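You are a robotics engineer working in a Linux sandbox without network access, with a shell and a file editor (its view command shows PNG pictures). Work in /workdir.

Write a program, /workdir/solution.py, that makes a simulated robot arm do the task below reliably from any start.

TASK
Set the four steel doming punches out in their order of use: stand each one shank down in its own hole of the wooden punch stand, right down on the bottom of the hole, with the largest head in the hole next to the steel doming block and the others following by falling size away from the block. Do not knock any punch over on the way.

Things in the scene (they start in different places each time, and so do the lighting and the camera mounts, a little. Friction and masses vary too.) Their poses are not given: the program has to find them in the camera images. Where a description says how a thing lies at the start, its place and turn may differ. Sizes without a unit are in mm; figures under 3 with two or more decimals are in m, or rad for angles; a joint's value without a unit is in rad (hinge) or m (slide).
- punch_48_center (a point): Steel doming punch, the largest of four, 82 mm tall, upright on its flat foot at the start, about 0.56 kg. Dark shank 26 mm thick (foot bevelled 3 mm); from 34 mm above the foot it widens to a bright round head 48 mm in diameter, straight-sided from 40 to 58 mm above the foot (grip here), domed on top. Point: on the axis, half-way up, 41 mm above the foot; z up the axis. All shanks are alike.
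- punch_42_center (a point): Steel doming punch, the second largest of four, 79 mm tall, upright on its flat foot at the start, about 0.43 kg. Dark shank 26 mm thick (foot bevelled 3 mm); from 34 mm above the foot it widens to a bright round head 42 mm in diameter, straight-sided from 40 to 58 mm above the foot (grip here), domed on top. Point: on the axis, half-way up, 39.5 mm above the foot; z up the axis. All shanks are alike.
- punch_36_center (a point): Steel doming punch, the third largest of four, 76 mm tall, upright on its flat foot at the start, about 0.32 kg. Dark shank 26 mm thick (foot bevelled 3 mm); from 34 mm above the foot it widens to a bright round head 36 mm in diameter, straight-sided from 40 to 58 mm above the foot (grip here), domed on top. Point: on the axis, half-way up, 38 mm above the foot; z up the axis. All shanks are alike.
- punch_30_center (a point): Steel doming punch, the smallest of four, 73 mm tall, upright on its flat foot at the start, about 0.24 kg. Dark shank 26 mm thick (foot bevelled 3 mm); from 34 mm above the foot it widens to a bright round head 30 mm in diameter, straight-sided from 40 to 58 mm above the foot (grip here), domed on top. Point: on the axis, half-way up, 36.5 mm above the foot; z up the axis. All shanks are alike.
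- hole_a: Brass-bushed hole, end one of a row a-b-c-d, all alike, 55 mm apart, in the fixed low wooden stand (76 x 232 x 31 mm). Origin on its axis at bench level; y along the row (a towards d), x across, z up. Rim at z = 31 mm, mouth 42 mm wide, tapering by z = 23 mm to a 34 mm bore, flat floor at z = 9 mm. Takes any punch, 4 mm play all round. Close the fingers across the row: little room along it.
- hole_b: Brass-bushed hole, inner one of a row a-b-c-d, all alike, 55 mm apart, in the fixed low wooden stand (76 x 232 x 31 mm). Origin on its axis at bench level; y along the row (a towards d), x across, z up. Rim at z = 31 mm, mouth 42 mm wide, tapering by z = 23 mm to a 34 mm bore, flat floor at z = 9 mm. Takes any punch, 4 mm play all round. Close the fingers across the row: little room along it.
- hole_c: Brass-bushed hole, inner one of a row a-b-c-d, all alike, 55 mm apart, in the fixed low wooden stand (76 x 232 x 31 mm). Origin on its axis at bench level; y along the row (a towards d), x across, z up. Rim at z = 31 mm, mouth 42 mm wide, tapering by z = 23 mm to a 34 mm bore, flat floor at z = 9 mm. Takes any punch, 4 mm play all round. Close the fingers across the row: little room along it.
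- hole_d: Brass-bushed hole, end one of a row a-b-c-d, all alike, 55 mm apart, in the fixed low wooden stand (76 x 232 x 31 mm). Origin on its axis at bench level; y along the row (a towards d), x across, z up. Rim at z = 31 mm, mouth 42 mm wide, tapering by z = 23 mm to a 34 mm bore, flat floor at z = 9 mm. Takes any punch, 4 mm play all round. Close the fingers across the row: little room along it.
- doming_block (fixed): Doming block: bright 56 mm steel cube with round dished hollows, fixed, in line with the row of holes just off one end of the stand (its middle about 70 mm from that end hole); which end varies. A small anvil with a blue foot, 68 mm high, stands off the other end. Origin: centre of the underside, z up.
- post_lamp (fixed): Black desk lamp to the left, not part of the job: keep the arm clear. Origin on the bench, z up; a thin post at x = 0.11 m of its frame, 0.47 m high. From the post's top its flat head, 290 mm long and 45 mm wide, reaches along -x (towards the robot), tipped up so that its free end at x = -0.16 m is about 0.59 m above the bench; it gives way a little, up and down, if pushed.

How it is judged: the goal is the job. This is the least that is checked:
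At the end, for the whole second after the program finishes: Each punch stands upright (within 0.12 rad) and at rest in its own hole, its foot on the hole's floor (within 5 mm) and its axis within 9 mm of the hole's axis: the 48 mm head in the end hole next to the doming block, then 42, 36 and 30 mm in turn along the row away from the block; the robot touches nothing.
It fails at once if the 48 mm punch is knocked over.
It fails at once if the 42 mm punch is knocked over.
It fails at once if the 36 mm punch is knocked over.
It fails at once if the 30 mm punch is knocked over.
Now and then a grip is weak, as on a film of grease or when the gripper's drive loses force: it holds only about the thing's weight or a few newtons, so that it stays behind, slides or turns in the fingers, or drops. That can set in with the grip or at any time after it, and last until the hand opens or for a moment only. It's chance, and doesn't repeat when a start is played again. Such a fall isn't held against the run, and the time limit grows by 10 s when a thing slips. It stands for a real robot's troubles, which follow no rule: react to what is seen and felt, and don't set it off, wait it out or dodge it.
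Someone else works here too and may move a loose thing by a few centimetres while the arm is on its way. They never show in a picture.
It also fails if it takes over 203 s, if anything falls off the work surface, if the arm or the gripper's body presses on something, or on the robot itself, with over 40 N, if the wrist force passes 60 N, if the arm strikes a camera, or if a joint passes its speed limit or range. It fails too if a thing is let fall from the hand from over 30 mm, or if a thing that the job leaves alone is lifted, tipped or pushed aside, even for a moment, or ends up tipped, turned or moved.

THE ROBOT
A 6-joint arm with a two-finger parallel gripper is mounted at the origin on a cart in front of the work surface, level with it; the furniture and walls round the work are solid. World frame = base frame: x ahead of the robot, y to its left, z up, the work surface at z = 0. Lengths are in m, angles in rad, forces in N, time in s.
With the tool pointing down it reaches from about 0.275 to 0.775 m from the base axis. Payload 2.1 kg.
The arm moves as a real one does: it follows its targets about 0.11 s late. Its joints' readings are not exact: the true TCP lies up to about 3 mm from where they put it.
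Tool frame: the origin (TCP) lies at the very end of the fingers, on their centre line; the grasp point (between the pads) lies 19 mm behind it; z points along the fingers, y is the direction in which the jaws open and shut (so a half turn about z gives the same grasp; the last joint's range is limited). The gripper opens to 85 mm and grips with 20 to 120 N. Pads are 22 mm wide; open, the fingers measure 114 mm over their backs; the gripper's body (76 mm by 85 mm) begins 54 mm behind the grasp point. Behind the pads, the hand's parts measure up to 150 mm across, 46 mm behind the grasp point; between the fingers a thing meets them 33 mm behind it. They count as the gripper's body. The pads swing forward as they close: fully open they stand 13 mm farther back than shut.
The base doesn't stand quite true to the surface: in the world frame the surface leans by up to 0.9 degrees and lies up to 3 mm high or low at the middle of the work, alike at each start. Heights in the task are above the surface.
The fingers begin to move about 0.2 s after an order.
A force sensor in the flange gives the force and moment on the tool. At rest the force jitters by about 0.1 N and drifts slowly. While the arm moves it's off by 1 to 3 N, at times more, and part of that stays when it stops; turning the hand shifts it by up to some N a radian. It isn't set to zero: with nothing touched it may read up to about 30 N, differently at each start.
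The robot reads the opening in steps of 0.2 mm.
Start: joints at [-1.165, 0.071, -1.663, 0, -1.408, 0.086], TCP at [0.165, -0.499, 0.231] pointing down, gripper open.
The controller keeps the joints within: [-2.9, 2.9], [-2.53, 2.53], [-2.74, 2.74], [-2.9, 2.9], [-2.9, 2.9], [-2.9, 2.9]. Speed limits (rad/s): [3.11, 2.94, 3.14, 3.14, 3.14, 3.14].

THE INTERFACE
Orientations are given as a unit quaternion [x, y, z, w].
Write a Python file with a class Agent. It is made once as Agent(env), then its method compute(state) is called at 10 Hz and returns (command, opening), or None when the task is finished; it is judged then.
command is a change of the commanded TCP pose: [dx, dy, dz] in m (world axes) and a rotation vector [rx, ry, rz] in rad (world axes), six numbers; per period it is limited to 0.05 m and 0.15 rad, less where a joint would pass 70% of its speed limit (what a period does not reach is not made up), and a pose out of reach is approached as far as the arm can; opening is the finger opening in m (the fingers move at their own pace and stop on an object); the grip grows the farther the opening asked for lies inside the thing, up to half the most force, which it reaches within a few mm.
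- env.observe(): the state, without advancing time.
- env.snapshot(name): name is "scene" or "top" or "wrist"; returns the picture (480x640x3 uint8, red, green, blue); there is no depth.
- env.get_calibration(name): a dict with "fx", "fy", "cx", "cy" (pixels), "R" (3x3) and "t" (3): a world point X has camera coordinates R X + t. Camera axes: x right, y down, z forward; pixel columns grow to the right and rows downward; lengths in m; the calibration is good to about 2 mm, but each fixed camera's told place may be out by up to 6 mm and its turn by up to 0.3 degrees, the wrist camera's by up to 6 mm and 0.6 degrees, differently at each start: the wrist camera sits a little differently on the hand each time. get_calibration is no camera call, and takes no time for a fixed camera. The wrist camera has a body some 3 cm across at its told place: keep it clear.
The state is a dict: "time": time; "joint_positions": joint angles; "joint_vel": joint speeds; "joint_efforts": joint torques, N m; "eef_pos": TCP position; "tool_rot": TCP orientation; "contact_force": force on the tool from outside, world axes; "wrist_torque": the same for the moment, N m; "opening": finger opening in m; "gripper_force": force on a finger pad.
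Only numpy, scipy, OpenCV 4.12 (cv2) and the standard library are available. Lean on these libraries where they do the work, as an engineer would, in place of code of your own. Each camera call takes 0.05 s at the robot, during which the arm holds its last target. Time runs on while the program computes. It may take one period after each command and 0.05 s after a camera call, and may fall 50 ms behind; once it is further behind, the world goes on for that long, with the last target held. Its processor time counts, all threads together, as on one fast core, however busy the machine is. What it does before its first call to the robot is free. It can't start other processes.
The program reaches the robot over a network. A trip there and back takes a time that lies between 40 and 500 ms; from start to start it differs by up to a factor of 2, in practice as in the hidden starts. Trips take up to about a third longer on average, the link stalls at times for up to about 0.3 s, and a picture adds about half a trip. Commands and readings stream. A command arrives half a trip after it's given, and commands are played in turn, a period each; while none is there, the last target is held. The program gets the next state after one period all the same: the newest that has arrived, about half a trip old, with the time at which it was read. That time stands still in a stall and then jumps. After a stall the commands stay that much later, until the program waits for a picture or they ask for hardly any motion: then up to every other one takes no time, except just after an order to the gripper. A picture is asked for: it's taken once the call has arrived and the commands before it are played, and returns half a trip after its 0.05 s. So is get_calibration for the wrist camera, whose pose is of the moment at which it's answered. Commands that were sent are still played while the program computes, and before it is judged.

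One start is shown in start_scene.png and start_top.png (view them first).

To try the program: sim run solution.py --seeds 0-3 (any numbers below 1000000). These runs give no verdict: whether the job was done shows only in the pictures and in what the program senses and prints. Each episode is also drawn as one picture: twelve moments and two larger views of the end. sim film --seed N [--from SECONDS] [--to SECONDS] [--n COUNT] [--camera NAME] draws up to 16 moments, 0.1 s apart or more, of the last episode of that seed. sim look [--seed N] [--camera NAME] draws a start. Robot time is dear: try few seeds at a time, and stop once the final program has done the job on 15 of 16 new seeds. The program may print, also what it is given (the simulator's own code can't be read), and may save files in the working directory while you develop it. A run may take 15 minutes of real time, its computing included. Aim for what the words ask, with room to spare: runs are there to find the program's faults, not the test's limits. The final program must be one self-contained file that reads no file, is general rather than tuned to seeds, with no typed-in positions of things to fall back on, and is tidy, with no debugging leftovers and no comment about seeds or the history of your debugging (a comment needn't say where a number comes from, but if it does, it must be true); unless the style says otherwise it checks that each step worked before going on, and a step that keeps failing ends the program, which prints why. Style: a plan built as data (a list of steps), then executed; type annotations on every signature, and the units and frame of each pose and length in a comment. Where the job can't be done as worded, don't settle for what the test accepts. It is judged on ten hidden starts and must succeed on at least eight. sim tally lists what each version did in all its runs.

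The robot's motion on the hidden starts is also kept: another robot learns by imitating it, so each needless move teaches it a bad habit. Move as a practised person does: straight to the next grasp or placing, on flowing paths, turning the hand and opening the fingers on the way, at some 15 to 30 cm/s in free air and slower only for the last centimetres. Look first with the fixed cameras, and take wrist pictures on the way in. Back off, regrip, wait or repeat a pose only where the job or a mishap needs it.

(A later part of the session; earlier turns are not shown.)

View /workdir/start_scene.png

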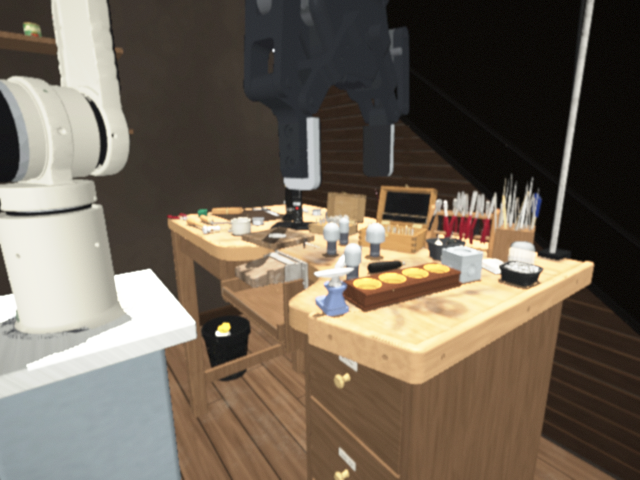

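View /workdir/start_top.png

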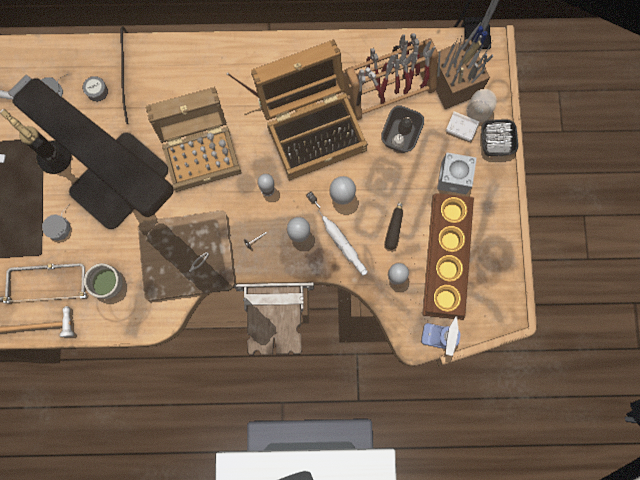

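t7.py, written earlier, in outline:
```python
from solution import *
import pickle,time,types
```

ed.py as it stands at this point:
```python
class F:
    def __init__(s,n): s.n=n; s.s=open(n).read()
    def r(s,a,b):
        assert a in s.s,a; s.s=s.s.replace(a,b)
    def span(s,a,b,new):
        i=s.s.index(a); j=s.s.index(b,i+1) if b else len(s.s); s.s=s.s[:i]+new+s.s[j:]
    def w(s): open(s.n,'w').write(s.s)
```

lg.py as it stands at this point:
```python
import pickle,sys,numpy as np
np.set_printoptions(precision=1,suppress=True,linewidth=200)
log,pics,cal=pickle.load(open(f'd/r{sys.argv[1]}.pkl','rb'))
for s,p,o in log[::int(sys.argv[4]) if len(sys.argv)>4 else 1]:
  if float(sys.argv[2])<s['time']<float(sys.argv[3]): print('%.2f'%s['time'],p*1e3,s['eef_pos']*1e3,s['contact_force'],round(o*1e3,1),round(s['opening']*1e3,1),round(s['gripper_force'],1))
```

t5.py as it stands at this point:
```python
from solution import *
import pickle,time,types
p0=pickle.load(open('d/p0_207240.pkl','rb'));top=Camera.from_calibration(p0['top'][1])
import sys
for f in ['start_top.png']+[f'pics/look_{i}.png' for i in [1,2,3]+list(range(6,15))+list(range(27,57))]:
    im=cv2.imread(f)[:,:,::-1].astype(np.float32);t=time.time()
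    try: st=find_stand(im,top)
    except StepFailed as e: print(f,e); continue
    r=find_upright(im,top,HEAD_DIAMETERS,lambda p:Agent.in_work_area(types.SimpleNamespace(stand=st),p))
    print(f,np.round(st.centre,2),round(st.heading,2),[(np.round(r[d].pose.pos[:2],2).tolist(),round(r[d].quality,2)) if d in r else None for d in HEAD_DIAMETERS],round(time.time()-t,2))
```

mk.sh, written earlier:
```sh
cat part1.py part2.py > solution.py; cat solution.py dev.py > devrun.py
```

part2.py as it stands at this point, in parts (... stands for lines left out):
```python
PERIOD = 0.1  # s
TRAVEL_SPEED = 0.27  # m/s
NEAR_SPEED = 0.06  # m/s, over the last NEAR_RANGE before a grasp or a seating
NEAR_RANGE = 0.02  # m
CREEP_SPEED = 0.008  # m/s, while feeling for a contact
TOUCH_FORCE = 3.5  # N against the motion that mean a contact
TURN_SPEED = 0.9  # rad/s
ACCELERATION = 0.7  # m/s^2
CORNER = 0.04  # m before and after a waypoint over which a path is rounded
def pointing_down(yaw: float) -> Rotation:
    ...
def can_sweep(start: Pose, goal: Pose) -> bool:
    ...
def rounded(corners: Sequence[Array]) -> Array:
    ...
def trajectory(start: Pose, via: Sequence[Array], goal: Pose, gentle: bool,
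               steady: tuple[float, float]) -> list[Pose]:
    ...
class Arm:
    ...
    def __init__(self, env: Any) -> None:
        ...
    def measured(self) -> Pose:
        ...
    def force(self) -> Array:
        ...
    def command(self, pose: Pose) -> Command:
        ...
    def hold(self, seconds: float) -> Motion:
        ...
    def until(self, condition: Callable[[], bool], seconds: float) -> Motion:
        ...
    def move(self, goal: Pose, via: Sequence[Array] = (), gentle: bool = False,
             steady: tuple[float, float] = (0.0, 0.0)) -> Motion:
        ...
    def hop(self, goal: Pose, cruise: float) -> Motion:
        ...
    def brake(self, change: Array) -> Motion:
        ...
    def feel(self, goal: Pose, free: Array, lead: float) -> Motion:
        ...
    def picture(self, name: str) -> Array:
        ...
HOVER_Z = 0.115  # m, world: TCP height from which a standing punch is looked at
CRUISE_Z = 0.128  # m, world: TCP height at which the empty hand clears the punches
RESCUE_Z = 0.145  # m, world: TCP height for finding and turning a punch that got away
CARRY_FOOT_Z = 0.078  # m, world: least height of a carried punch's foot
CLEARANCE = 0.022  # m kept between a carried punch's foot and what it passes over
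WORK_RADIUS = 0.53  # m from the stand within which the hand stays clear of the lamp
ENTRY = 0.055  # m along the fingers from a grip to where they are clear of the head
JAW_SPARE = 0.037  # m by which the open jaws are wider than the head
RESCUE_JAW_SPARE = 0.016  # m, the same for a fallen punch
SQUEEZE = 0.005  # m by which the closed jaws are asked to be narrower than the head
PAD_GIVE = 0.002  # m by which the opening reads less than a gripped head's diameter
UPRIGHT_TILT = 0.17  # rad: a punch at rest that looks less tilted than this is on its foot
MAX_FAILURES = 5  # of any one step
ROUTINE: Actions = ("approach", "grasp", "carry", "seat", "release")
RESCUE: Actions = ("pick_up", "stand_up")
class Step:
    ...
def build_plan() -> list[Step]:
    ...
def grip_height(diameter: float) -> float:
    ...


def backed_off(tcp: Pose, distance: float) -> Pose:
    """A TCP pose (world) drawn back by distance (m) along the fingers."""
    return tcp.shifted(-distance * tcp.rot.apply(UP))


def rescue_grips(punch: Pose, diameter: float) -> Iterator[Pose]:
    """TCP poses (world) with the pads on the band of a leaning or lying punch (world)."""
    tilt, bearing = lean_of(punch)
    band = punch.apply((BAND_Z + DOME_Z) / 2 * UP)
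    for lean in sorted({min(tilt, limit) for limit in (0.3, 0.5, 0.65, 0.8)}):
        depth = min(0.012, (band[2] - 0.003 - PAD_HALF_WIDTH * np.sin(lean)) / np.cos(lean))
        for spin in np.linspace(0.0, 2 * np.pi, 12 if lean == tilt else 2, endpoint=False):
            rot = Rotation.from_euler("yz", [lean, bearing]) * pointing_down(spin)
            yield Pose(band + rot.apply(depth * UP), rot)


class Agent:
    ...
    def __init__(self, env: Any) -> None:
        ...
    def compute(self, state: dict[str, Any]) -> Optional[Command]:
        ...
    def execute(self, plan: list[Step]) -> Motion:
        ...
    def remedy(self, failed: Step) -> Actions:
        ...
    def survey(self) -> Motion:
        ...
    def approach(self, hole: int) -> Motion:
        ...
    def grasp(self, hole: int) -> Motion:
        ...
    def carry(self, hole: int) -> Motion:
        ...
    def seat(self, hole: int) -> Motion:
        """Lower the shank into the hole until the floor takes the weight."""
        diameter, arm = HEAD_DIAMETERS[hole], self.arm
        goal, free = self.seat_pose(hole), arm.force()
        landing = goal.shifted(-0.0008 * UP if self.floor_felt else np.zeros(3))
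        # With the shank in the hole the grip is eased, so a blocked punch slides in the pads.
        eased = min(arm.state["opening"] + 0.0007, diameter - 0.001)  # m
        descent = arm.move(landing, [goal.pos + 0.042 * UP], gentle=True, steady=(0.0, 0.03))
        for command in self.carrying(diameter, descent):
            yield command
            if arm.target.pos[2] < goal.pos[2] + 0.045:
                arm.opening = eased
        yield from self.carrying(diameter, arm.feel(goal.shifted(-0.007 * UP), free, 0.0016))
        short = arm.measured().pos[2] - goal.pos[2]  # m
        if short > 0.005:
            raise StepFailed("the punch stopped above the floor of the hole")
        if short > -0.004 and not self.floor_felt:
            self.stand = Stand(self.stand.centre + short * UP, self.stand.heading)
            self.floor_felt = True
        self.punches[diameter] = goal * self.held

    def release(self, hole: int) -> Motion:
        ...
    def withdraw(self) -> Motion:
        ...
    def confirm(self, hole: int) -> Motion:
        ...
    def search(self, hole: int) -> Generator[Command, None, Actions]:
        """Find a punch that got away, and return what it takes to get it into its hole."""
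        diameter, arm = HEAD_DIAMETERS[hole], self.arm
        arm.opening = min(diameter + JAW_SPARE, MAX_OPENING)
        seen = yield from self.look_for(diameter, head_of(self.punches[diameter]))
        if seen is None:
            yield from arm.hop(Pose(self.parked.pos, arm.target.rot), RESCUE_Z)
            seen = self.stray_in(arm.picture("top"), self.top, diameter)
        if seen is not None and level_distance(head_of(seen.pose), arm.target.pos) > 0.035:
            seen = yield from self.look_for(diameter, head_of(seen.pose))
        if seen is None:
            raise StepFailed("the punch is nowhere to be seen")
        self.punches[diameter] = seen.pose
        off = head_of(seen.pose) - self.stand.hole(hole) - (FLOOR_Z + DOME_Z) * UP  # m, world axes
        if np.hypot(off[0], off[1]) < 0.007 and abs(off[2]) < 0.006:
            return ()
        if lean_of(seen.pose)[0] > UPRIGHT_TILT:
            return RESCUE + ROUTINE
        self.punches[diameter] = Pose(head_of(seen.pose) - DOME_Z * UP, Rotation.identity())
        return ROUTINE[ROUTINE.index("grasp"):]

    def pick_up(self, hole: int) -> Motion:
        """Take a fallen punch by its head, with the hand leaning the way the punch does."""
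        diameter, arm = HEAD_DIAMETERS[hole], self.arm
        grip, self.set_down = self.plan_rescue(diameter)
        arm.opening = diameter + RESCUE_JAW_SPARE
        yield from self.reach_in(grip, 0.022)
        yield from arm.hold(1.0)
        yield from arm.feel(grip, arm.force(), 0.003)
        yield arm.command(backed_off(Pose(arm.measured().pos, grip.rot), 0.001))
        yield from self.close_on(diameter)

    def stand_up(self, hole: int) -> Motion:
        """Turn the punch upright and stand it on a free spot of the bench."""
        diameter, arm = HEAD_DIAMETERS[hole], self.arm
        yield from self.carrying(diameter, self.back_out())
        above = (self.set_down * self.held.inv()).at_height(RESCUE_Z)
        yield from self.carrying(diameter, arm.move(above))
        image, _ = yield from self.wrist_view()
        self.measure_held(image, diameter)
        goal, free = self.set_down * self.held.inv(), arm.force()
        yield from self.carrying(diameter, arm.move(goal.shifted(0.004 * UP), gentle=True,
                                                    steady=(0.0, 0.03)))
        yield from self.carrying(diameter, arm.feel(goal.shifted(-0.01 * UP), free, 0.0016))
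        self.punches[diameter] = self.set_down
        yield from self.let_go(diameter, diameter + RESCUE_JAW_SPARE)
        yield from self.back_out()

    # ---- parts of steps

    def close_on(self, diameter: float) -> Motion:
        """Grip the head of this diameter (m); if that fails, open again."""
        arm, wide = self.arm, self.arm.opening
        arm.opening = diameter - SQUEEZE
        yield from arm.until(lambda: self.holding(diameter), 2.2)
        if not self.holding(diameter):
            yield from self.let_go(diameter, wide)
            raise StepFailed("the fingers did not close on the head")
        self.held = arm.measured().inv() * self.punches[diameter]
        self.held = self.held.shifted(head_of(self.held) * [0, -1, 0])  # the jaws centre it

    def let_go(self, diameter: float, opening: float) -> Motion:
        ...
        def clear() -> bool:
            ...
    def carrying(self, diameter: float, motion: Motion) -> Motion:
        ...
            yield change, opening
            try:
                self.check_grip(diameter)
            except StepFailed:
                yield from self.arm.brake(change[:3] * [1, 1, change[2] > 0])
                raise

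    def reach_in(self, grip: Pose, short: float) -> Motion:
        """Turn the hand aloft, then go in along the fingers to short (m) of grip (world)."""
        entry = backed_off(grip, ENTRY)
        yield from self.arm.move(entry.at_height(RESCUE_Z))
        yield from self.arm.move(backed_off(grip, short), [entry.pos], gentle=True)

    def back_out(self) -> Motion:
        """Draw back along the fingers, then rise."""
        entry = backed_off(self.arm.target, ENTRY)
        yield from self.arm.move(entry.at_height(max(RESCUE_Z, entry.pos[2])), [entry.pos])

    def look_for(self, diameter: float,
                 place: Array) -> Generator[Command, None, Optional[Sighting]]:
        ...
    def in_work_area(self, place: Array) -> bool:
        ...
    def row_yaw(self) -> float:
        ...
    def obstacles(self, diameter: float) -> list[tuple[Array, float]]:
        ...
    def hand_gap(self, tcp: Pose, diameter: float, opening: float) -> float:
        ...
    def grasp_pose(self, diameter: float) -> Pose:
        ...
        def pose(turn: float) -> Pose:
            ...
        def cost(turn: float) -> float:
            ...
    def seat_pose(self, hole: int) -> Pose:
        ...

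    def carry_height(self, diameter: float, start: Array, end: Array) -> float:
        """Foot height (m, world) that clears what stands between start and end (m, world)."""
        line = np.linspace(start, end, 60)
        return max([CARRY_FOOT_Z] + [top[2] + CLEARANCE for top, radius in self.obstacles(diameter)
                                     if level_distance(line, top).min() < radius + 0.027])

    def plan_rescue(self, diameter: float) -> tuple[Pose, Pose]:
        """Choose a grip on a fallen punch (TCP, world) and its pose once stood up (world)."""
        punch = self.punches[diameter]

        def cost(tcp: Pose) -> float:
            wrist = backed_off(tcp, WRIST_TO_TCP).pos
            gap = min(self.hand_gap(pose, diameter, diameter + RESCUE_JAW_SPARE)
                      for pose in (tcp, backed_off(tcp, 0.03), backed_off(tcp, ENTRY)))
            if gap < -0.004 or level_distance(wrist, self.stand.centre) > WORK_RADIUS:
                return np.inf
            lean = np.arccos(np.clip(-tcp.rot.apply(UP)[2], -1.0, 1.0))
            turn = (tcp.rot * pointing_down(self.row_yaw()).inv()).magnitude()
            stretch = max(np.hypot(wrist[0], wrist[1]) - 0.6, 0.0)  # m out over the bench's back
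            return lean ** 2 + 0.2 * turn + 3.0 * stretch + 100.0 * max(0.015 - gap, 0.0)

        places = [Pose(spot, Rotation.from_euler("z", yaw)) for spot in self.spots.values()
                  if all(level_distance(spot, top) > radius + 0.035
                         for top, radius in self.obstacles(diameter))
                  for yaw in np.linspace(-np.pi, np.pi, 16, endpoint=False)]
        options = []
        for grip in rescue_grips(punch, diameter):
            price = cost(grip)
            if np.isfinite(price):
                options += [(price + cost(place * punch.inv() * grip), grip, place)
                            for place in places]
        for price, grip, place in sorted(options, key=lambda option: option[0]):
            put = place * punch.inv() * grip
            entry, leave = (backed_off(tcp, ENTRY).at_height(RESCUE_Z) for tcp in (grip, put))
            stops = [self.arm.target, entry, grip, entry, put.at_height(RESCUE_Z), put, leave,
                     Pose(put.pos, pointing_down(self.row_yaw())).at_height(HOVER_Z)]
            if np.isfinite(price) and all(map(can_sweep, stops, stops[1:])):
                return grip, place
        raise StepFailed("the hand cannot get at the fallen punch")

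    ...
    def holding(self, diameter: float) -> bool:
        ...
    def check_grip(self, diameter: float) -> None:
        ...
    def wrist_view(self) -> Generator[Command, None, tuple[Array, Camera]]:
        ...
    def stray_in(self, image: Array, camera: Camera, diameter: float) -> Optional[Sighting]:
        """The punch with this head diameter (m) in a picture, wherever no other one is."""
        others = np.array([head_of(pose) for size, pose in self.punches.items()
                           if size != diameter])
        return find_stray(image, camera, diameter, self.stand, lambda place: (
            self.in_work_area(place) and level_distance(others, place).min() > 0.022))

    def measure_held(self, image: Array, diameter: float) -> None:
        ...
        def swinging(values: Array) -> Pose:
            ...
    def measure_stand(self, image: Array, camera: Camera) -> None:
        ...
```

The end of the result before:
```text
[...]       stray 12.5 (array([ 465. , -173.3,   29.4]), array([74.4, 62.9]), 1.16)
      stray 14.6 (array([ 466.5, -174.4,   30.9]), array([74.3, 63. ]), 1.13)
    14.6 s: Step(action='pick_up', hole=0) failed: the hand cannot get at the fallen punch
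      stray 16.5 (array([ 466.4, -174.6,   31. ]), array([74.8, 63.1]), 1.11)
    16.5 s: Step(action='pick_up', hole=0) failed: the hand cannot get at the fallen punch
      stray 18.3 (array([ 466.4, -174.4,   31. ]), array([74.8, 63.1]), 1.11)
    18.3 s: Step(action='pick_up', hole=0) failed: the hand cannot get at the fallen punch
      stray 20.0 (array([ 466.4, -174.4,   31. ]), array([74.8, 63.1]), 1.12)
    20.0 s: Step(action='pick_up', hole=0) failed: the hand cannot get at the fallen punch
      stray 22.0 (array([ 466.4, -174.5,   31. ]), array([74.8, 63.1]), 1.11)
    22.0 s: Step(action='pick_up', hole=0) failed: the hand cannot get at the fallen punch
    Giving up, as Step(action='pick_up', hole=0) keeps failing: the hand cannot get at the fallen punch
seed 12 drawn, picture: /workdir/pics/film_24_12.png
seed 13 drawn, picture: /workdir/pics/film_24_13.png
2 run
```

```bash
cd /workdir; cat > pv.py <<'E'
import pickle,cv2,numpy as np,sys
L=[]
for a in sys.argv[1:]:
  i,ts=a.split(':'); log,pics,cal=pickle.load(open(f'd/r{i}.pkl','rb'))
  for t in ts.split(','): L.append(min(pics,key=lambda p:abs(p[2]['time']-float(t)))[1][:,:,::-1])
while len(L)%3: L.append(L[0]*0)
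cv2.imwrite('m1.png',np.vstack([np.hstack(L[i:i+3]) for i in range(0,len(L),3)]))
E
python pv.py 499999:0,25.1,27.8,41.6 141200:0,14.6
```

View /workdir/m1.png

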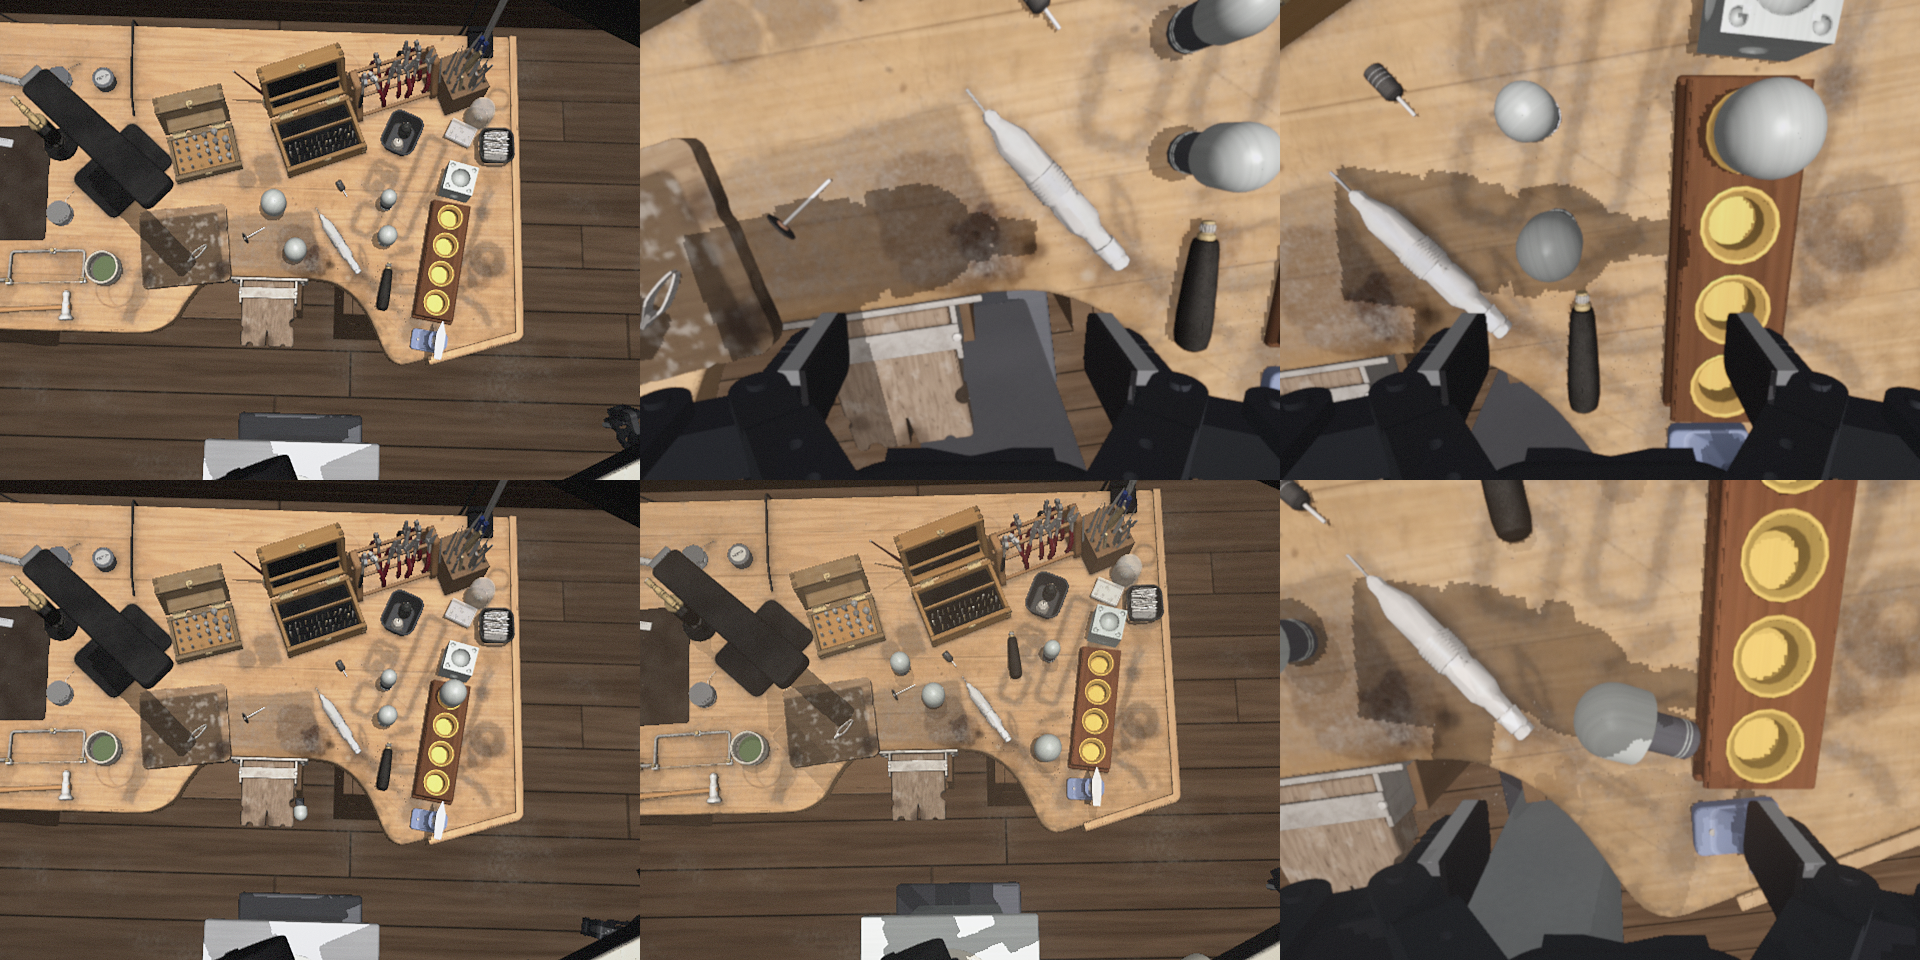

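```bash
cd /workdir; cat > t8.py <<'E'
from t7 import *
a,pics=agent(141200); d=.048
print({k:p.pos*1e3 for k,p in a.punches.items()},a.stand.ends())
cal,_=calibrate_on_pads(pics[1][1].astype(np.float32),a.told_wrist);a.arm.state=pics[1][2]
sp=find_upright(pics[1][1].astype(np.float32),cal.placed(a.arm.measured()*cal.pose),[d],a.in_work_area)[d].pose.pos;print(sp*1e3,[(level_distance(sp,t)-r)*1e3 for t,r in a.obstacles(d)])
a.spots={d:sp};c=np.array([.4664,-.1744,.031]);R=Rotation.from_euler('yz',[74.8,63],degrees=True)
P=a.punches[d]=Pose(c-R.apply(DOME_Z*UP),R);a.arm.target=Pose(c,pointing_down(0)).at_height(.145)
for g in rescue_grips(P,d):
    e=backed_off(g,ENTRY).at_height(RESCUE_Z);print(g.rot.apply(UP),a.hand_gap(g,d,.064)*1e3,can_sweep(a.arm.target,e),can_sweep(e,g))
    o=[]
    for y in np.linspace(-np.pi,np.pi,16,endpoint=False):
        put=Pose(sp,Rotation.from_euler('z',y))*P.inv()*g; o.append('%d%d%d'%(can_sweep(e,put.at_height(RESCUE_Z)),can_sweep(put,put),a.hand_gap(put,d,.064)>-.004))
    print(*o)
print(a.plan_rescue(d))
E
python t8.py
```

```text
{0.03: array([ 631.1, -195.3,    0. ]), 0.036: array([611.9,  84. ,   0. ]), 0.042: array([549.9,  23.7,   0. ]), 0.048: array([ 448.5, -180.9,    0. ])} [array([ 0.7, -0.3,  0. ]), array([ 0.4, -0.3,  0. ])]
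[ 424.2 -209.5    3.5] [np.float64(192.3689397715278), np.float64(330.37347038791785), np.float64(243.8500987751864), np.float64(232.80405159517235), np.float64(31.147305565826816)]
[-0.1 -0.3 -1. ] 22.925888243609947 True True
001 011 011 111 111 110 000 000 000 111 111 110 110 100 000 000
[-0.1 -0.3 -1. ] 22.925888243609947 True True
111 111 111 011 011 010 000 000 000 111 111 110 110 110 110 110
[-0.2 -0.4 -0.9] 22.92588824360996 True True
001 011 011 111 111 110 000 000 110 111 111 110 110 100 000 000
[-0.2 -0.4 -0.9] 22.92588824360996 True True
111 111 111 011 011 010 000 000 110 111 111 110 110 110 110 110
[-0.3 -0.5 -0.8] 22.925888243609933 True True
001 011 011 111 111 110 100 100 110 111 111 111 110 100 000 000
[-0.3 -0.5 -0.8] 22.925888243609933 True True
111 111 111 011 011 010 000 000 110 111 111 111 110 110 110 110
[-0.3 -0.6 -0.7] 22.925888243609933 True True
001 011 011 111 111 110 110 100 110 111 111 111 110 110 000 000
[-0.3 -0.6 -0.7] 22.925888243609933 True True
111 111 111 011 011 010 010 000 110 111 111 111 110 110 110 110
Traceback (most recent call last):
  File "/workdir/t8.py", line 14, in <module>
    print(a.plan_rescue(d))
          ~~~~~~~~~~~~~^^^
  File "/workdir/solution.py", line 1059, in plan_rescue
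    raise StepFailed("the hand cannot get at the fallen punch")
solution.StepFailed: the hand cannot get at the fallen punch
```

```bash
cd /workdir; python - <<'E'
from ed import F
f=F('part1.py')
f.r("seen.quality > 0.45","seen.quality > 0.53")
f.w()
f=F('part2.py')
f.r('''        places = [Pose(spot, Rotation.from_euler("z", yaw)) for spot in self.spots.values()
                  if all(level_distance(spot, top) > radius + 0.035''','''        spots = list(self.spots.values())
        if head_of(punch)[2] < diameter / 2 + 0.008:  # nothing but bench is under the head
            spots.append(head_of(punch) - resting_height(diameter, lean_of(punch)[0]) * UP)
        places = [Pose(spot, Rotation.from_euler("z", yaw)) for spot in spots
                  if all(level_distance(spot, top) > radius + diameter / 2 + 0.005''')
f.r('''that it is about

''','''that it is about

    def __str__(self) -> str:
        if self.hole is None:
            return self.action
        return f"{self.action} ({1000 * HEAD_DIAMETERS[self.hole]:.0f} mm punch)"

''')
f.w()
E
sh mk.sh && python t8.py | tail -8 && sim run droptest.py --seeds 13-15 | grep -v "  up"
```

```text
001 011 011 111 111 110 110 100 110 111 111 111 110 110 000 000
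[-0.3 -0.6 -0.7] 22.925888243609933 True True
111 111 111 011 011 010 010 000 110 111 111 111 110 110 110 110
(Pose(pos=array([ 0.5, -0.2,  0. ]), rot=Rotation.from_matrix(array([[ 0.3,  0.9, -0.3],
                            [ 0.6, -0.5, -0.6],
                            [-0.7,  0. , -0.7]]))), Pose(pos=array([ 0.5, -0.2,  0. ]), rot=Rotation.from_matrix(array([[1., 0., 0.],
                            [0., 1., 0.],
                            [0., 0., 1.]]))))
seed 13: ran (119.61 s, 2.62 s of it while the program computed)
  peaks (forces smoothed over 0.04 s; joint_speed as a share of its limit): {'wrist_N': 19.8, 'joint_speed': 0.54}; upsets: ['punch_48 was moved 32 mm at 3.3 s']
  printed:
    id 141200
    10.1 s: carry (48 mm punch) failed: the punch has slipped out of the hand
      stray 12.5 (array([ 463.9, -171.5,   29.3]), array([74. , 58.6]), 1.16)
      stray 14.8 (array([ 465.5, -172.7,   31. ]), array([74.6, 58.8]), 1.12)
      rescue [ 456.5 -187.5   20.3] [-37.1 -61.4 -69.7] [ 465.5 -172.7    3.1] [ 48.1  -0.  -87.7]
      held [-0.7 -0.  37.9] [-1.5 -0.1 38.3] stand [ 520.  -278.4    4.7] 3.006 q0.97
      seat short -2.4 t 4.0 [-0.6  0.2  4.4]
      held [-0.5  0.  34.7] [-0.4 -0.1 34.9] stand [ 518.7 -277.6    2.3] 3.006 q0.97
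      seat short 0.4 t 1.6 [-1.   1.5 21.8]
    68.3 s: carry (36 mm punch) failed: the punch has slipped out of the hand
      stray 70.8 (array([593.4, -14. ,  22.2]), array([ 77. , -95.8]), 1.11)
      stray 73.1 (array([592.6, -13.5,  21.6]), array([ 80.8, -96.6]), 1.11)
      rescue [594.4   2.5  10.6] [  6.9  60.1 -79.6] [543.3  19.6   1.7] [ 63.6 -26.4 -72.5]
      held [-0.2  0.  32.4] [-0.1 -0.1 31.3] stand [ 519.1 -277.     2.3] 3.005 q0.97
      seat short 0.8 t 1.7 [-1.2  1.9 18.5]
      held [-0.1 -0.  32.4] [-0.  -0.1 31.5] stand [ 519.1 -276.5    2.3] 3.005 q0.97
      seat short 0.9 t 1.8 [-1.7  3.2 20.6]
    All four punches stand in their holes.
seed 14: ran (71.91 s, 2.37 s of it while the program computed)
  peaks (forces smoothed over 0.04 s; joint_speed as a share of its limit): {'wrist_N': 15.44, 'joint_speed': 0.31}
  printed:
    id 283264
    8.8 s: carry (48 mm punch) failed: the punch has slipped out of the hand
      stray 10.8 (array([ 499.4, -219.2,   60.1]), array([0., 0.]), 0.97)
      held [-0.2 -0.  37.5] [ 0.3  0.1 37.2] stand [ 517.1 -298.3    3.2] 6.275 q0.97
      seat short 0.6 t 1.7 [-1.8  1.7 10.5]
    25.8 s: carry (42 mm punch) failed: the punch has slipped out of the hand
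      stray 28.1 (array([617.5, -64.7,  57.7]), array([0., 0.]), 0.98)
      held [-0.4 -0.  34.7] [ 0.4  0.1 33. ] stand [ 517.2 -298.7    3.7] 6.273 q0.97
      seat short -0.3 t 1.8 [0.1 0.8 8.1]
    43.2 s: carry (36 mm punch) failed: the punch has slipped out of the hand
      stray 45.7 (array([ 456.1, -155.4,   59.3]), array([0., 0.]), 0.91)
      held [-0.5 -0.  32.7] [ 0.7  0.1 31. ] stand [ 517.4 -299.1    3.7] 6.273 q0.97
      seat short -0.8 t 2.7 [-0.8  1.1 10.6]
      held [-0.4 -0.  32.5] [-0.2  0.1 31.9] stand [ 517.4 -299.1    3.7] 6.273 q0.97
      seat short -1.5 t 2.7 [ 1.1 -0.8  3.6]
    All four punches stand in their holes.
seed 15: stopped at 53.87 s: the force at the wrist passed 60 N (53.87 s, 1.97 s of it while the program computed)
  peaks (forces smoothed over 0.04 s; joint_speed as a share of its limit): {'wrist_N': 60.54, 'joint_speed': 0.36}
  printed:
    id 204228
    7.7 s: carry (48 mm punch) failed: the punch has slipped out of the hand
      stray 9.7 (array([ 562.3, -121.2,   58. ]), array([0., 0.]), 0.94)
      held [-0.6 -0.  37.8] [ 1.7 -0.  36.1] stand [ 509.1 -277.5    2. ] 6.096 q0.97
      seat short 1.3 t 1.5 [-2.1  2.5 20.3]
    23.1 s: carry (42 mm punch) failed: the punch has slipped out of the hand
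      stray 24.9 (array([501.4,  -5.2,  58.9]), array([0., 0.]), 0.95)
      held [-0.6 -0.  34.7] [ 1.5  0.  34. ] stand [ 509.5 -278.     3.2] 6.097 q0.97
      seat short -0.4 t 1.6 [0.1 0.4 7.9]
    39.4 s: carry (36 mm punch) failed: the punch has slipped out of the hand
      stray 41.4 (array([627.8,  13.3,  18.7]), array([84.2, 15.2]), 1.08)
      stray 43.1 (array([627.6,  13.5,  19. ]), array([84.7, 15.4]), 0.93)
      rescue [613.8   9.6   8.3] [-46.2 -12.8 -87.8] [593.3  53.3  -1.4] [ 76.6 -31.7 -55.9]
seed 13 drawn, picture: /workdir/pics/film_27_13.png
seed 14 drawn, picture: /workdir/pics/film_27_14.png
seed 15 drawn, picture: /workdir/pics/film_27_15.png
3 run
```

```bash
cd /workdir; a=$(sim film --seed 15 --from 45 --to 53.8 --n 8 --camera wrist | grep -o '/work.*png'); b=$(sim film --seed 15 --from 45 --to 53.8 --n 8 --camera scene| grep -o '/work.*png'); python -c "
import cv2,numpy as np
cv2.imwrite('m1.png',np.vstack([cv2.imread('$a'),cv2.imread('$b')]))"; python lg.py 283264 24.5 26; ls d
```

View /workdir/m1.png

```text
24.57 [618.  -65.1  42.6] [618.4 -65.4  35.1] [2.4 3.7 4.7] 37.0 40.0 60.3
24.68 [618.  -65.1  55.6] [618.4 -65.5  35.1] [3.5 2.1 0.9] 37.0 40.0 60.4
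24.75 [618.  -65.2  73.7] [618.3 -65.5  35. ] [ 3.7  2.5 -0.4] 37.0 40.8 19.9
24.84 [616.7 -67.5  91.2] [618.2 -65.5  35. ] [ 3.8  2.9 -0.3] 37.0 40.8 18.1
24.94 [612.5 -75.2 104.2] [618.2 -65.5  34.9] [4.  2.9 0.1] 37.0 40.8 17.9
25.10 [605.4 -88.  111.2] [618.2 -65.4  34.8] [3.8 2.9 0.5] 37.0 40.8 17.9
25.20 [ 595.9 -105.4  112.7] [618.2 -65.5  34.8] [4.  2.8 0.1] 37.0 40.8 17.9
25.30 [ 584.2 -126.7  112.7] [616.9 -65.4  36. ] [ 4.   2.4 -3.3] 37.0 40.8 17.0
25.38 [ 571.6 -149.6  112.7] [616.2 -65.4  41.5] [ 2.8  1.7 -4.3] 37.0 40.8 14.4
25.38 [ 559.1 -172.4  112.7] [616.2 -65.4  41.5] [ 2.8  1.7 -4.3] 37.0 40.8 14.4
25.56 [ 550.9 -187.3  112.7] [617.8 -65.5  68.9] [ 3.   2.1 -2.9] 37.0 37.4 0.0
25.66 [ 547.1 -194.1  112.7] [617.6 -67.   87.3] [ 3.7  2.9 -0.7] 37.0 36.9 0.0
25.77 [ 547.1 -194.1  114.3] [614.4 -74.1 103.2] [ 3.4  3.9 -1.1] 79.0 36.9 0.0
25.88 [ 547.1 -194.1  119.3] [608.3 -85.1 110.3] [ 4.4  3.2 -0.5] 79.0 36.9 0.0
25.98 [ 549.6 -189.6  125.4] [ 598.7 -101.4  112.5] [ 3.8  3.4 -2.4] 79.0 36.9 0.0
p0_207240.pkl
p0_272767.pkl
p1.pkl
p2.pkl
r104606.pkl
r141200.pkl
r164463.pkl
r204858.pkl
r207240.pkl
r247054.pkl
r250341.pkl
r254152.pkl
r272767.pkl
r283264.pkl
r380063.pkl
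r381033.pkl
r478293.pkl
r499999.pkl
r527552.pkl
```

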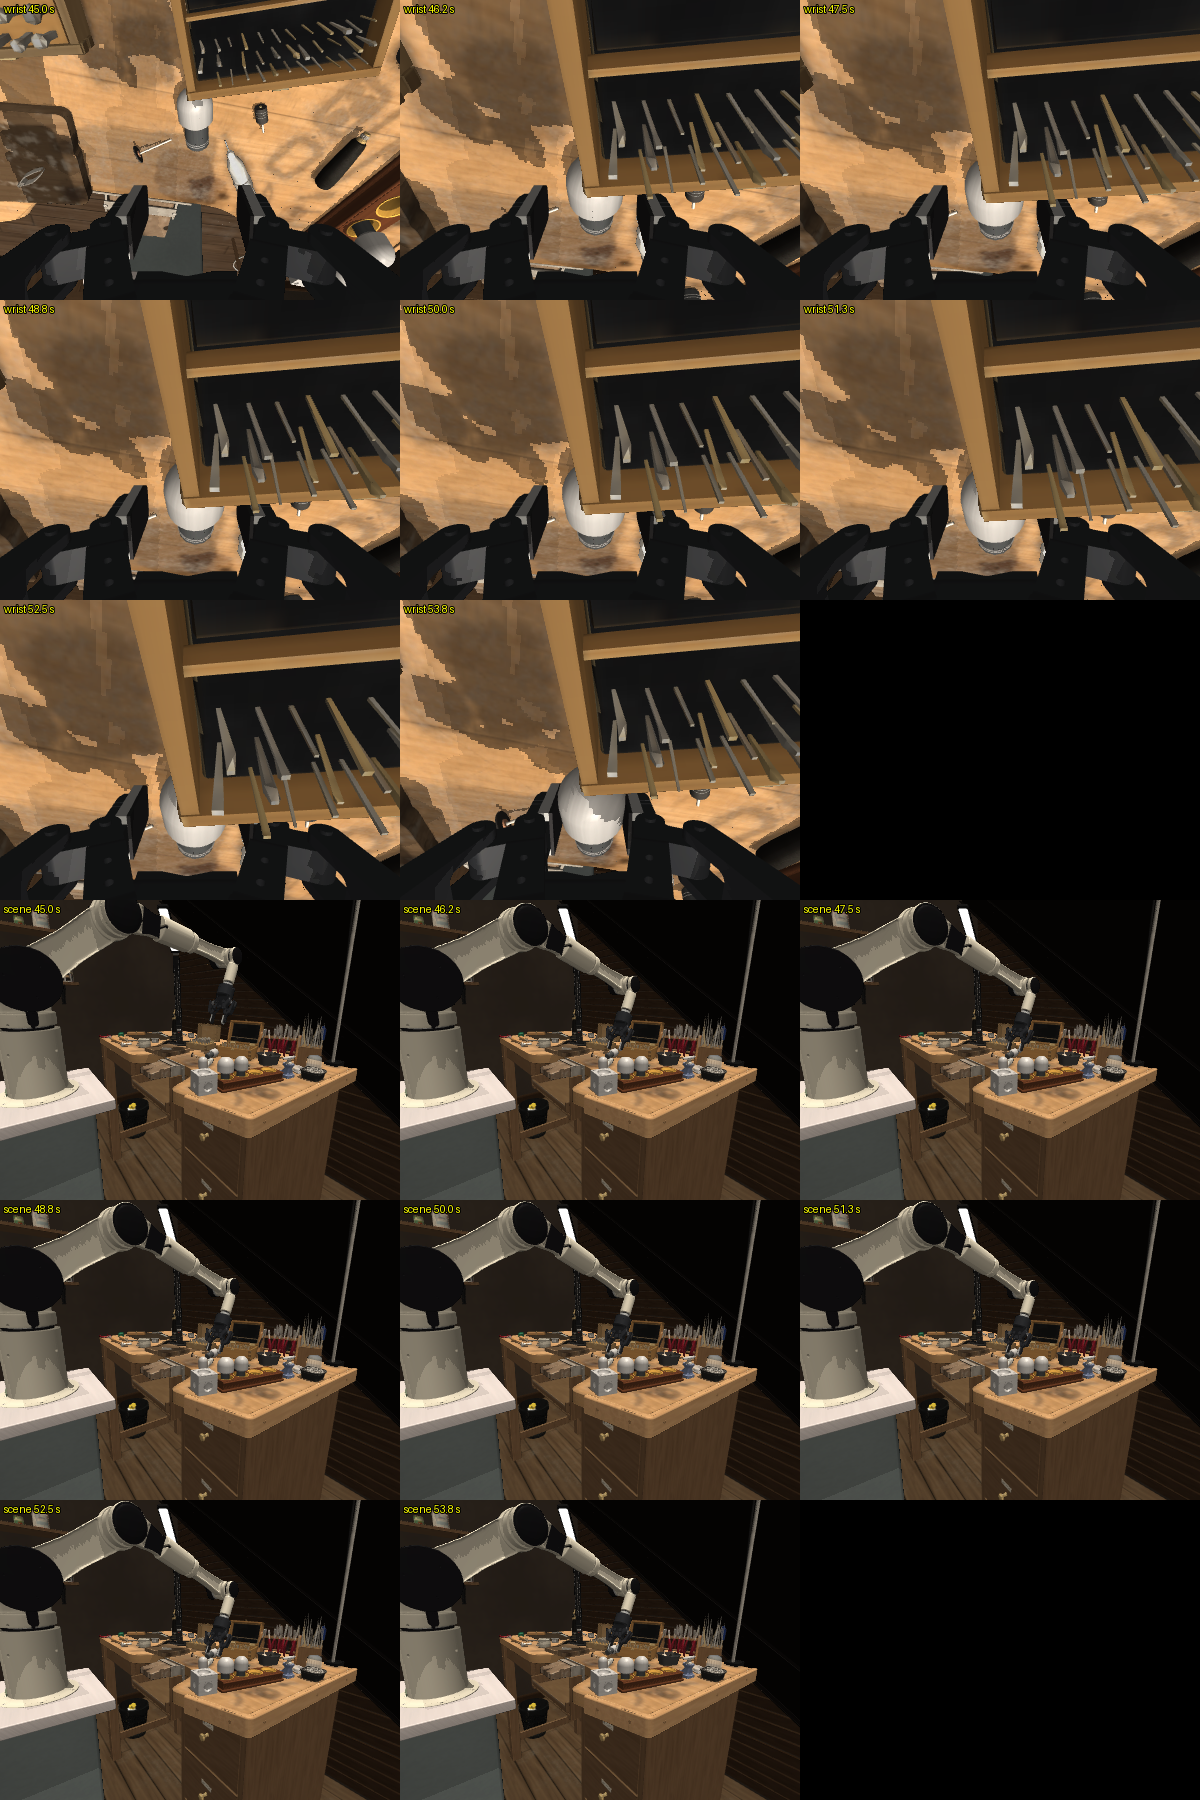

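```bash
cd /workdir; python - <<'E'
from ed import F
f=F('part2.py')
f.r('''        yield from self.carrying(diameter, self.back_out())
''','''        in_a_hole = self.stand.beyond(self.punches[diameter].pos) == 0.0
        lift = self.back_out() if in_a_hole else arm.move(arm.target.at_height(RESCUE_Z))
        yield from self.carrying(diameter, lift)
''')
f.r('''            stops = [self.arm.target, entry, grip, entry, put.at_height(RESCUE_Z), put, leave,
''','''            stops = [self.arm.target, entry, grip, grip.at_height(RESCUE_Z),
                     put.at_height(RESCUE_Z), put, leave,
''')
f.r('''        return find_stray(image, camera, diameter, self.stand, lambda place: (
            self.in_work_area(place) and level_distance(others, place).min() > 0.022))
''','''
        def plausible(place: Array) -> bool:
            return self.in_work_area(place) and level_distance(others, place).min() > 0.022

        standing = find_upright(image, camera, [diameter], plausible).get(diameter)
        if standing is not None and standing.quality > 0.85:
            return standing
        return find_stray(image, camera, diameter, self.stand, plausible)
''')
f.r("-0.0008 * UP","-0.0004 * UP")
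f.w()
E
sh mk.sh && sim run droptest.py --seeds 15-16 | grep -v "  up"; python t5.py | grep -c None; cat part1.py | sed -n 1,75p
```

```text
seed 15: stopped at 60.69 s: the force at the wrist passed 60 N (60.69 s, 1.73 s of it while the program computed)
  peaks (forces smoothed over 0.04 s; joint_speed as a share of its limit): {'wrist_N': 60.61, 'joint_speed': 0.35}
  printed:
    id 204228
    7.7 s: carry (48 mm punch) failed: the punch has slipped out of the hand
      stray 9.8 (array([ 562.4, -121.2,   57.9]), array([0., 0.]), 0.94)
      held [-0.6 -0.  37.8] [ 1.7 -0.  36. ] stand [ 509.1 -277.5    2.1] 6.096 q0.97
      seat short 1.1 t 1.6 [-2.1  1.8 16.6]
      held [-0.6 -0.  34.7] [ 0.6 -0.  34.2] stand [ 509.  -278.2    3.2] 6.094 q0.97
      seat short -0.3 t 2.2 [0.1 1.  9.5]
    34.3 s: carry (36 mm punch) failed: the punch has slipped out of the hand
      stray 36.6 (array([643.7, -27.4,  18.8]), array([ 84. , -43.2]), 1.08)
      stray 38.5 (array([643. , -27.2,  19.2]), array([ 83.7, -43.4]), 0.89)
      rescue [632.5 -17.3   8.3] [-34.8  32.9 -87.8] [593.6  53.3  -1.1] [ 75.7 -31.4 -57.3]
    56.2 s: stand_up (36 mm punch) failed: the punch has slipped out of the hand
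      stray 58.0 (array([640.5, -17.8,  16.9]), array([ 83.6, -19.6]), 0.86)
      rescue [629.2 -13.8   6.3] [-27.8   9.9 -95.5] [593.6  53.3  -1.1] [ 84.7 -35.1 -40. ]
seed 16: stopped at 30.87 s: the force at the wrist passed 60 N (30.87 s, 1.05 s of it while the program computed)
  peaks (forces smoothed over 0.04 s; joint_speed as a share of its limit): {'wrist_N': 61.91, 'joint_speed': 0.28}; upsets: ['punch_48 was moved 20 mm at 4.0 s']
  printed:
    id 295101
      held [-0.6 -0.  37.9] [-0.4 -0.  42. ] stand [ 504.2 -296.8    5.4] 3.023 q0.96
      seat short -3.2 t 3.7 [-1.   1.2  8.3]
    23.1 s: carry (42 mm punch) failed: the punch has slipped out of the hand
      stray 25.4 (array([648.1, -66.9,  24.2]), array([ 73.5, -58. ]), 1.01)
      stray 27.4 (array([647.6, -67. ,  24.5]), array([ 75.8, -58.4]), 1.03)
      rescue [640.  -54.7  11.8] [-25.1  40.8 -87.8] [641.   85.6  -0.3] [ 67.7 -28.1 -68. ]
seed 15 drawn, picture: /workdir/pics/film_29_15.png
seed 16 drawn, picture: /workdir/pics/film_29_16.png
2 run
0
"""Stand four doming punches in their stand, by falling size away from the doming block.

The top camera gives the layout; the wrist camera, calibrated on the hand's own finger
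pads, measures each punch and hole on the way in; the force sensor finds the hole's floor.
A punch that slips away is looked for, stood up again if it fell over, and taken anew.

Units are m, rad, N and s, and px (column, row) in pictures. Frames:
  world: the robot's base; x ahead, y left, z up, the bench near z = 0.
  tool:  origin at the TCP; z along the fingers, y along the jaws' travel.
  punch: origin in the middle of the foot; z up the axis.
"""
from __future__ import annotations

from collections import Counter
from dataclasses import dataclass
from functools import lru_cache
from typing import Any, Callable, Generator, Iterator, Optional, Sequence

import cv2
import numpy as np
from scipy import ndimage
from scipy.optimize import least_squares, linear_sum_assignment
from scipy.spatial.transform import Rotation, Slerp

cv2.setNumThreads(1)

Array = np.ndarray
Command = tuple[Array, float]  # change of the TCP pose (m, rad; world axes), opening (m)
Motion = Iterator[Command]
Actions = tuple[str, ...]  # names of Agent methods

UP = np.array([0.0, 0.0, 1.0])

# The things, in m: heights in the punch frame for a punch, else above the bench.
HEAD_DIAMETERS = (0.048, 0.042, 0.036, 0.030)
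SHANK_RADIUS = 0.013
FOOT_BEVEL = 0.003
NECK_Z = 0.034
BAND_Z = 0.040  # the head's straight side begins here
DOME_Z = 0.058  # and ends here, at the centre of the dome
HOLE_PITCH = 0.055
BUSH_RADIUS = 0.024  # outer edge of the brass round a hole
RIM_Z = 0.031
FLOOR_Z = 0.009
STAND_HALF_SIZE = (0.116, 0.038)  # along and across the row
BLOCK_OFFSET = 0.070  # from an end hole to the block or the anvil
ANVIL_HEIGHT = 0.068

# The robot, in m.
MAX_OPENING = 0.085
PAD_HALF_WIDTH = 0.011
PAD_CORNER = 0.002  # what the rounded corner takes off a pad's outline
PAD_SETBACK = 0.013  # of the fully open pads' ends behind the TCP
REACH = (0.275, 0.775)  # from the base axis, tool pointing down
SHOULDER_Z = 0.289  # this and the links below: fitted to the arm's joint and TCP readings
UPPER_ARM = 0.345
FOREARM = 0.505
WRIST_TO_TCP = 0.321

# Pixel classes. Warmth is (red - blue) / (red + green + blue), which shadows hardly change.
STEEL_WARMTH = 0.055  # steel lies below, wood and brass above
BLACK_LEVEL = 55.0  # grey level (0-255) below which a pixel is as black as the hand
LEAST_QUALITY = 0.35  # of a Sighting, for it to count
GOOD_QUALITY = 0.6  # of a Sighting, for it to be trusted from aside


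class StepFailed(Exception):
    """A step's own check found that it did not work."""


# ---------------------------------------------------------------- geometry

@dataclass(frozen=True)
class Pose:
    """A frame within a parent frame: origin in m, and orientation."""
```

```bash
cd /workdir; python - <<'E'
from ed import F
f=F('part2.py')
f.r('''def rescue_grips(punch: Pose, diameter: float) -> Iterator[Pose]:
    """TCP poses (world) with the pads on the band of a leaning or lying punch (world)."""''','''def rescue_grips(punch: Pose, diameter: float, leans: Sequence[float]) -> Iterator[Pose]:
    """TCP poses (world) on the band of a fallen punch (world), leaning its way by leans (rad)."""''')
f.r("for limit in (0.3, 0.5, 0.65, 0.8)","for limit in leans")
f.r("in rescue_grips(punch, diameter):","in rescue_grips(punch, diameter, (0.3, 0.5, 0.65, 0.8)):")
f.r('''        if lean_of(seen.pose)[0] > UPRIGHT_TILT:
''','''        tilt, bearing = lean_of(seen.pose)
        at_the_back = head_of(seen.pose)[0] > self.stand.centre[0] + HOLE_PITCH
        if tilt > 1.1 and at_the_back and np.cos(bearing) > 0.0:
            return ("turn_round", "search")
        if tilt > UPRIGHT_TILT:
''')
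f.span("    def pick_up","    def close_on",'''    def turn_round(self, hole: int) -> Motion:
        """Turn a lying punch end for end, so the hand need not lean into the tools at the back."""
        diameter, arm = HEAD_DIAMETERS[hole], self.arm
        grip, goal = self.plan_turn(diameter)
        yield from self.take_fallen(diameter, grip)
        yield from self.carrying(diameter, arm.move(arm.target.at_height(RESCUE_Z)))
        yield from self.carrying(diameter, arm.move(goal.at_height(RESCUE_Z)))
        yield from self.put_down(diameter, goal * self.held, 0.015)

    def pick_up(self, hole: int) -> Motion:
        """Take a fallen punch by its head, with the hand leaning the way the punch does."""
        grip, self.set_down = self.plan_rescue(HEAD_DIAMETERS[hole])
        yield from self.take_fallen(HEAD_DIAMETERS[hole], grip)

    def stand_up(self, hole: int) -> Motion:
        """Turn the punch upright and stand it on a free spot of the bench."""
        diameter, arm = HEAD_DIAMETERS[hole], self.arm
        in_a_hole = self.stand.beyond(self.punches[diameter].pos) == 0.0
        lift = self.back_out() if in_a_hole else arm.move(arm.target.at_height(RESCUE_Z))
        yield from self.carrying(diameter, lift)
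        above = (self.set_down * self.held.inv()).at_height(RESCUE_Z)
        yield from self.carrying(diameter, arm.move(above))
        yield from self.put_down(diameter, self.set_down, 0.004)

    # ---- parts of steps

    def take_fallen(self, diameter: float, grip: Pose) -> Motion:
        """Turn the hand aloft, feel the way in to grip (TCP, world) and close on the head (m)."""
        arm, entry = self.arm, backed_off(grip, ENTRY)
        arm.opening = diameter + RESCUE_JAW_SPARE
        yield from arm.move(entry.at_height(RESCUE_Z))
        yield from arm.move(backed_off(grip, 0.022), [entry.pos], gentle=True)
        yield from arm.hold(1.0)  # until the force reading is that of the hand at rest
        yield from arm.feel(grip, arm.force(), 0.003)
        yield arm.command(backed_off(Pose(arm.measured().pos, grip.rot), 0.001))
        yield from self.close_on(diameter)

    def put_down(self, diameter: float, place: Pose, margin: float) -> Motion:
        """Leave the held punch (head in m) at place (world), feeling over the last margin (m)."""
        arm = self.arm
        image, _ = yield from self.wrist_view()
        self.measure_held(image, diameter)
        goal, free = place * self.held.inv(), arm.force()
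        descent = arm.move(goal.shifted(margin * UP), gentle=True, steady=(0.0, 0.03))
        yield from self.carrying(diameter, descent)
        yield from self.carrying(diameter, arm.feel(goal.shifted(-0.01 * UP), free, 0.002))
        self.punches[diameter] = place
        yield from self.let_go(diameter, diameter + RESCUE_JAW_SPARE)
        yield from self.back_out()

''')
f.span("    def reach_in","    def back_out","")
f.r("    def plan_rescue",'''    def plan_turn(self, diameter: float) -> tuple[Pose, Pose]:
        """TCP poses (world), fingers down, before and after turning a lying punch (head in m)."""
        punch = self.punches[diameter]
        middle = punch.apply((DOME_Z + diameter / 2) / 2 * UP)
        for turn in (3.0, -3.0, 2.6, -2.6, 2.2, -2.2):
            for grip in rescue_grips(punch, diameter, (0.0,)):
                goal = grip.turned(turn * UP, middle)
                gap = min(self.hand_gap(tcp, diameter, diameter + RESCUE_JAW_SPARE)
                          for tcp in (grip, goal))
                stops = [self.arm.target, grip, goal, self.arm.target]
                if (gap > 0.0 and np.cos(lean_of(punch)[1] + turn) < -0.3
                        and all(map(can_sweep, stops, stops[1:]))):
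                    return grip, goal
        raise StepFailed("there is no room to turn the fallen punch")

    def plan_rescue''')
f.w()
E
sh mk.sh && sim run droptest.py --seeds 15-16 | grep -v "  up"
```

```text
seed 15: stopped at 39.73 s: the force at the wrist passed 60 N (39.73 s, 0.93 s of it while the program computed)
  peaks (forces smoothed over 0.04 s; joint_speed as a share of its limit): {'wrist_N': 60.04, 'joint_speed': 0.35}
  printed:
    id 204228
    7.7 s: carry (48 mm punch) failed: the punch has slipped out of the hand
      stray 9.7 (array([ 562.8, -120.9,   57.9]), array([0., 0.]), 0.95)
      held [-0.2 -0.  37.4] [ 1.7 -0.  36.2] stand [ 509.  -277.6    2.1] 6.095 q0.97
      seat short 1.1 t 1.6 [-1.6  1.8 16.2]
      held [-0.5 -0.  34.6] [ 0.6 -0.  34. ] stand [ 509.  -278.     3.2] 6.094 q0.97
      seat short -0.0 t 1.6 [-0.   0.3  5.6]
    33.2 s: carry (36 mm punch) failed: the punch has slipped out of the hand
      stray 35.3 (array([636.7, -15.4,  19.3]), array([ 80.8, -23.6]), 1.08)
      stray 37.2 (array([635.8, -16. ,  18.1]), array([ 84.5, -24.1]), 1.06)
seed 16: stopped at 30.75 s: the force at the wrist passed 60 N (30.75 s, 0.88 s of it while the program computed)
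  peaks (forces smoothed over 0.04 s; joint_speed as a share of its limit): {'wrist_N': 60.04, 'joint_speed': 0.28}; upsets: ['punch_48 was moved 20 mm at 4.0 s']
  printed:
    id 295101
      held [-0.2 -0.  37.4] [-0.1 -0.  37.6] stand [ 504.2 -296.8    5.4] 3.023 q0.96
      seat short -3.2 t 3.9 [-1.2  1.5  7.9]
    23.3 s: carry (42 mm punch) failed: the punch has slipped out of the hand
      stray 25.5 (array([648.7, -66.5,  23.2]), array([ 77.8, -54.3]), 1.02)
      stray 27.7 (array([648.2, -66.5,  24.4]), array([ 76.3, -54.4]), 1.02)
seed 15 drawn, picture: /workdir/pics/film_31_15.png
seed 16 drawn, picture: /workdir/pics/film_31_16.png
2 run
```

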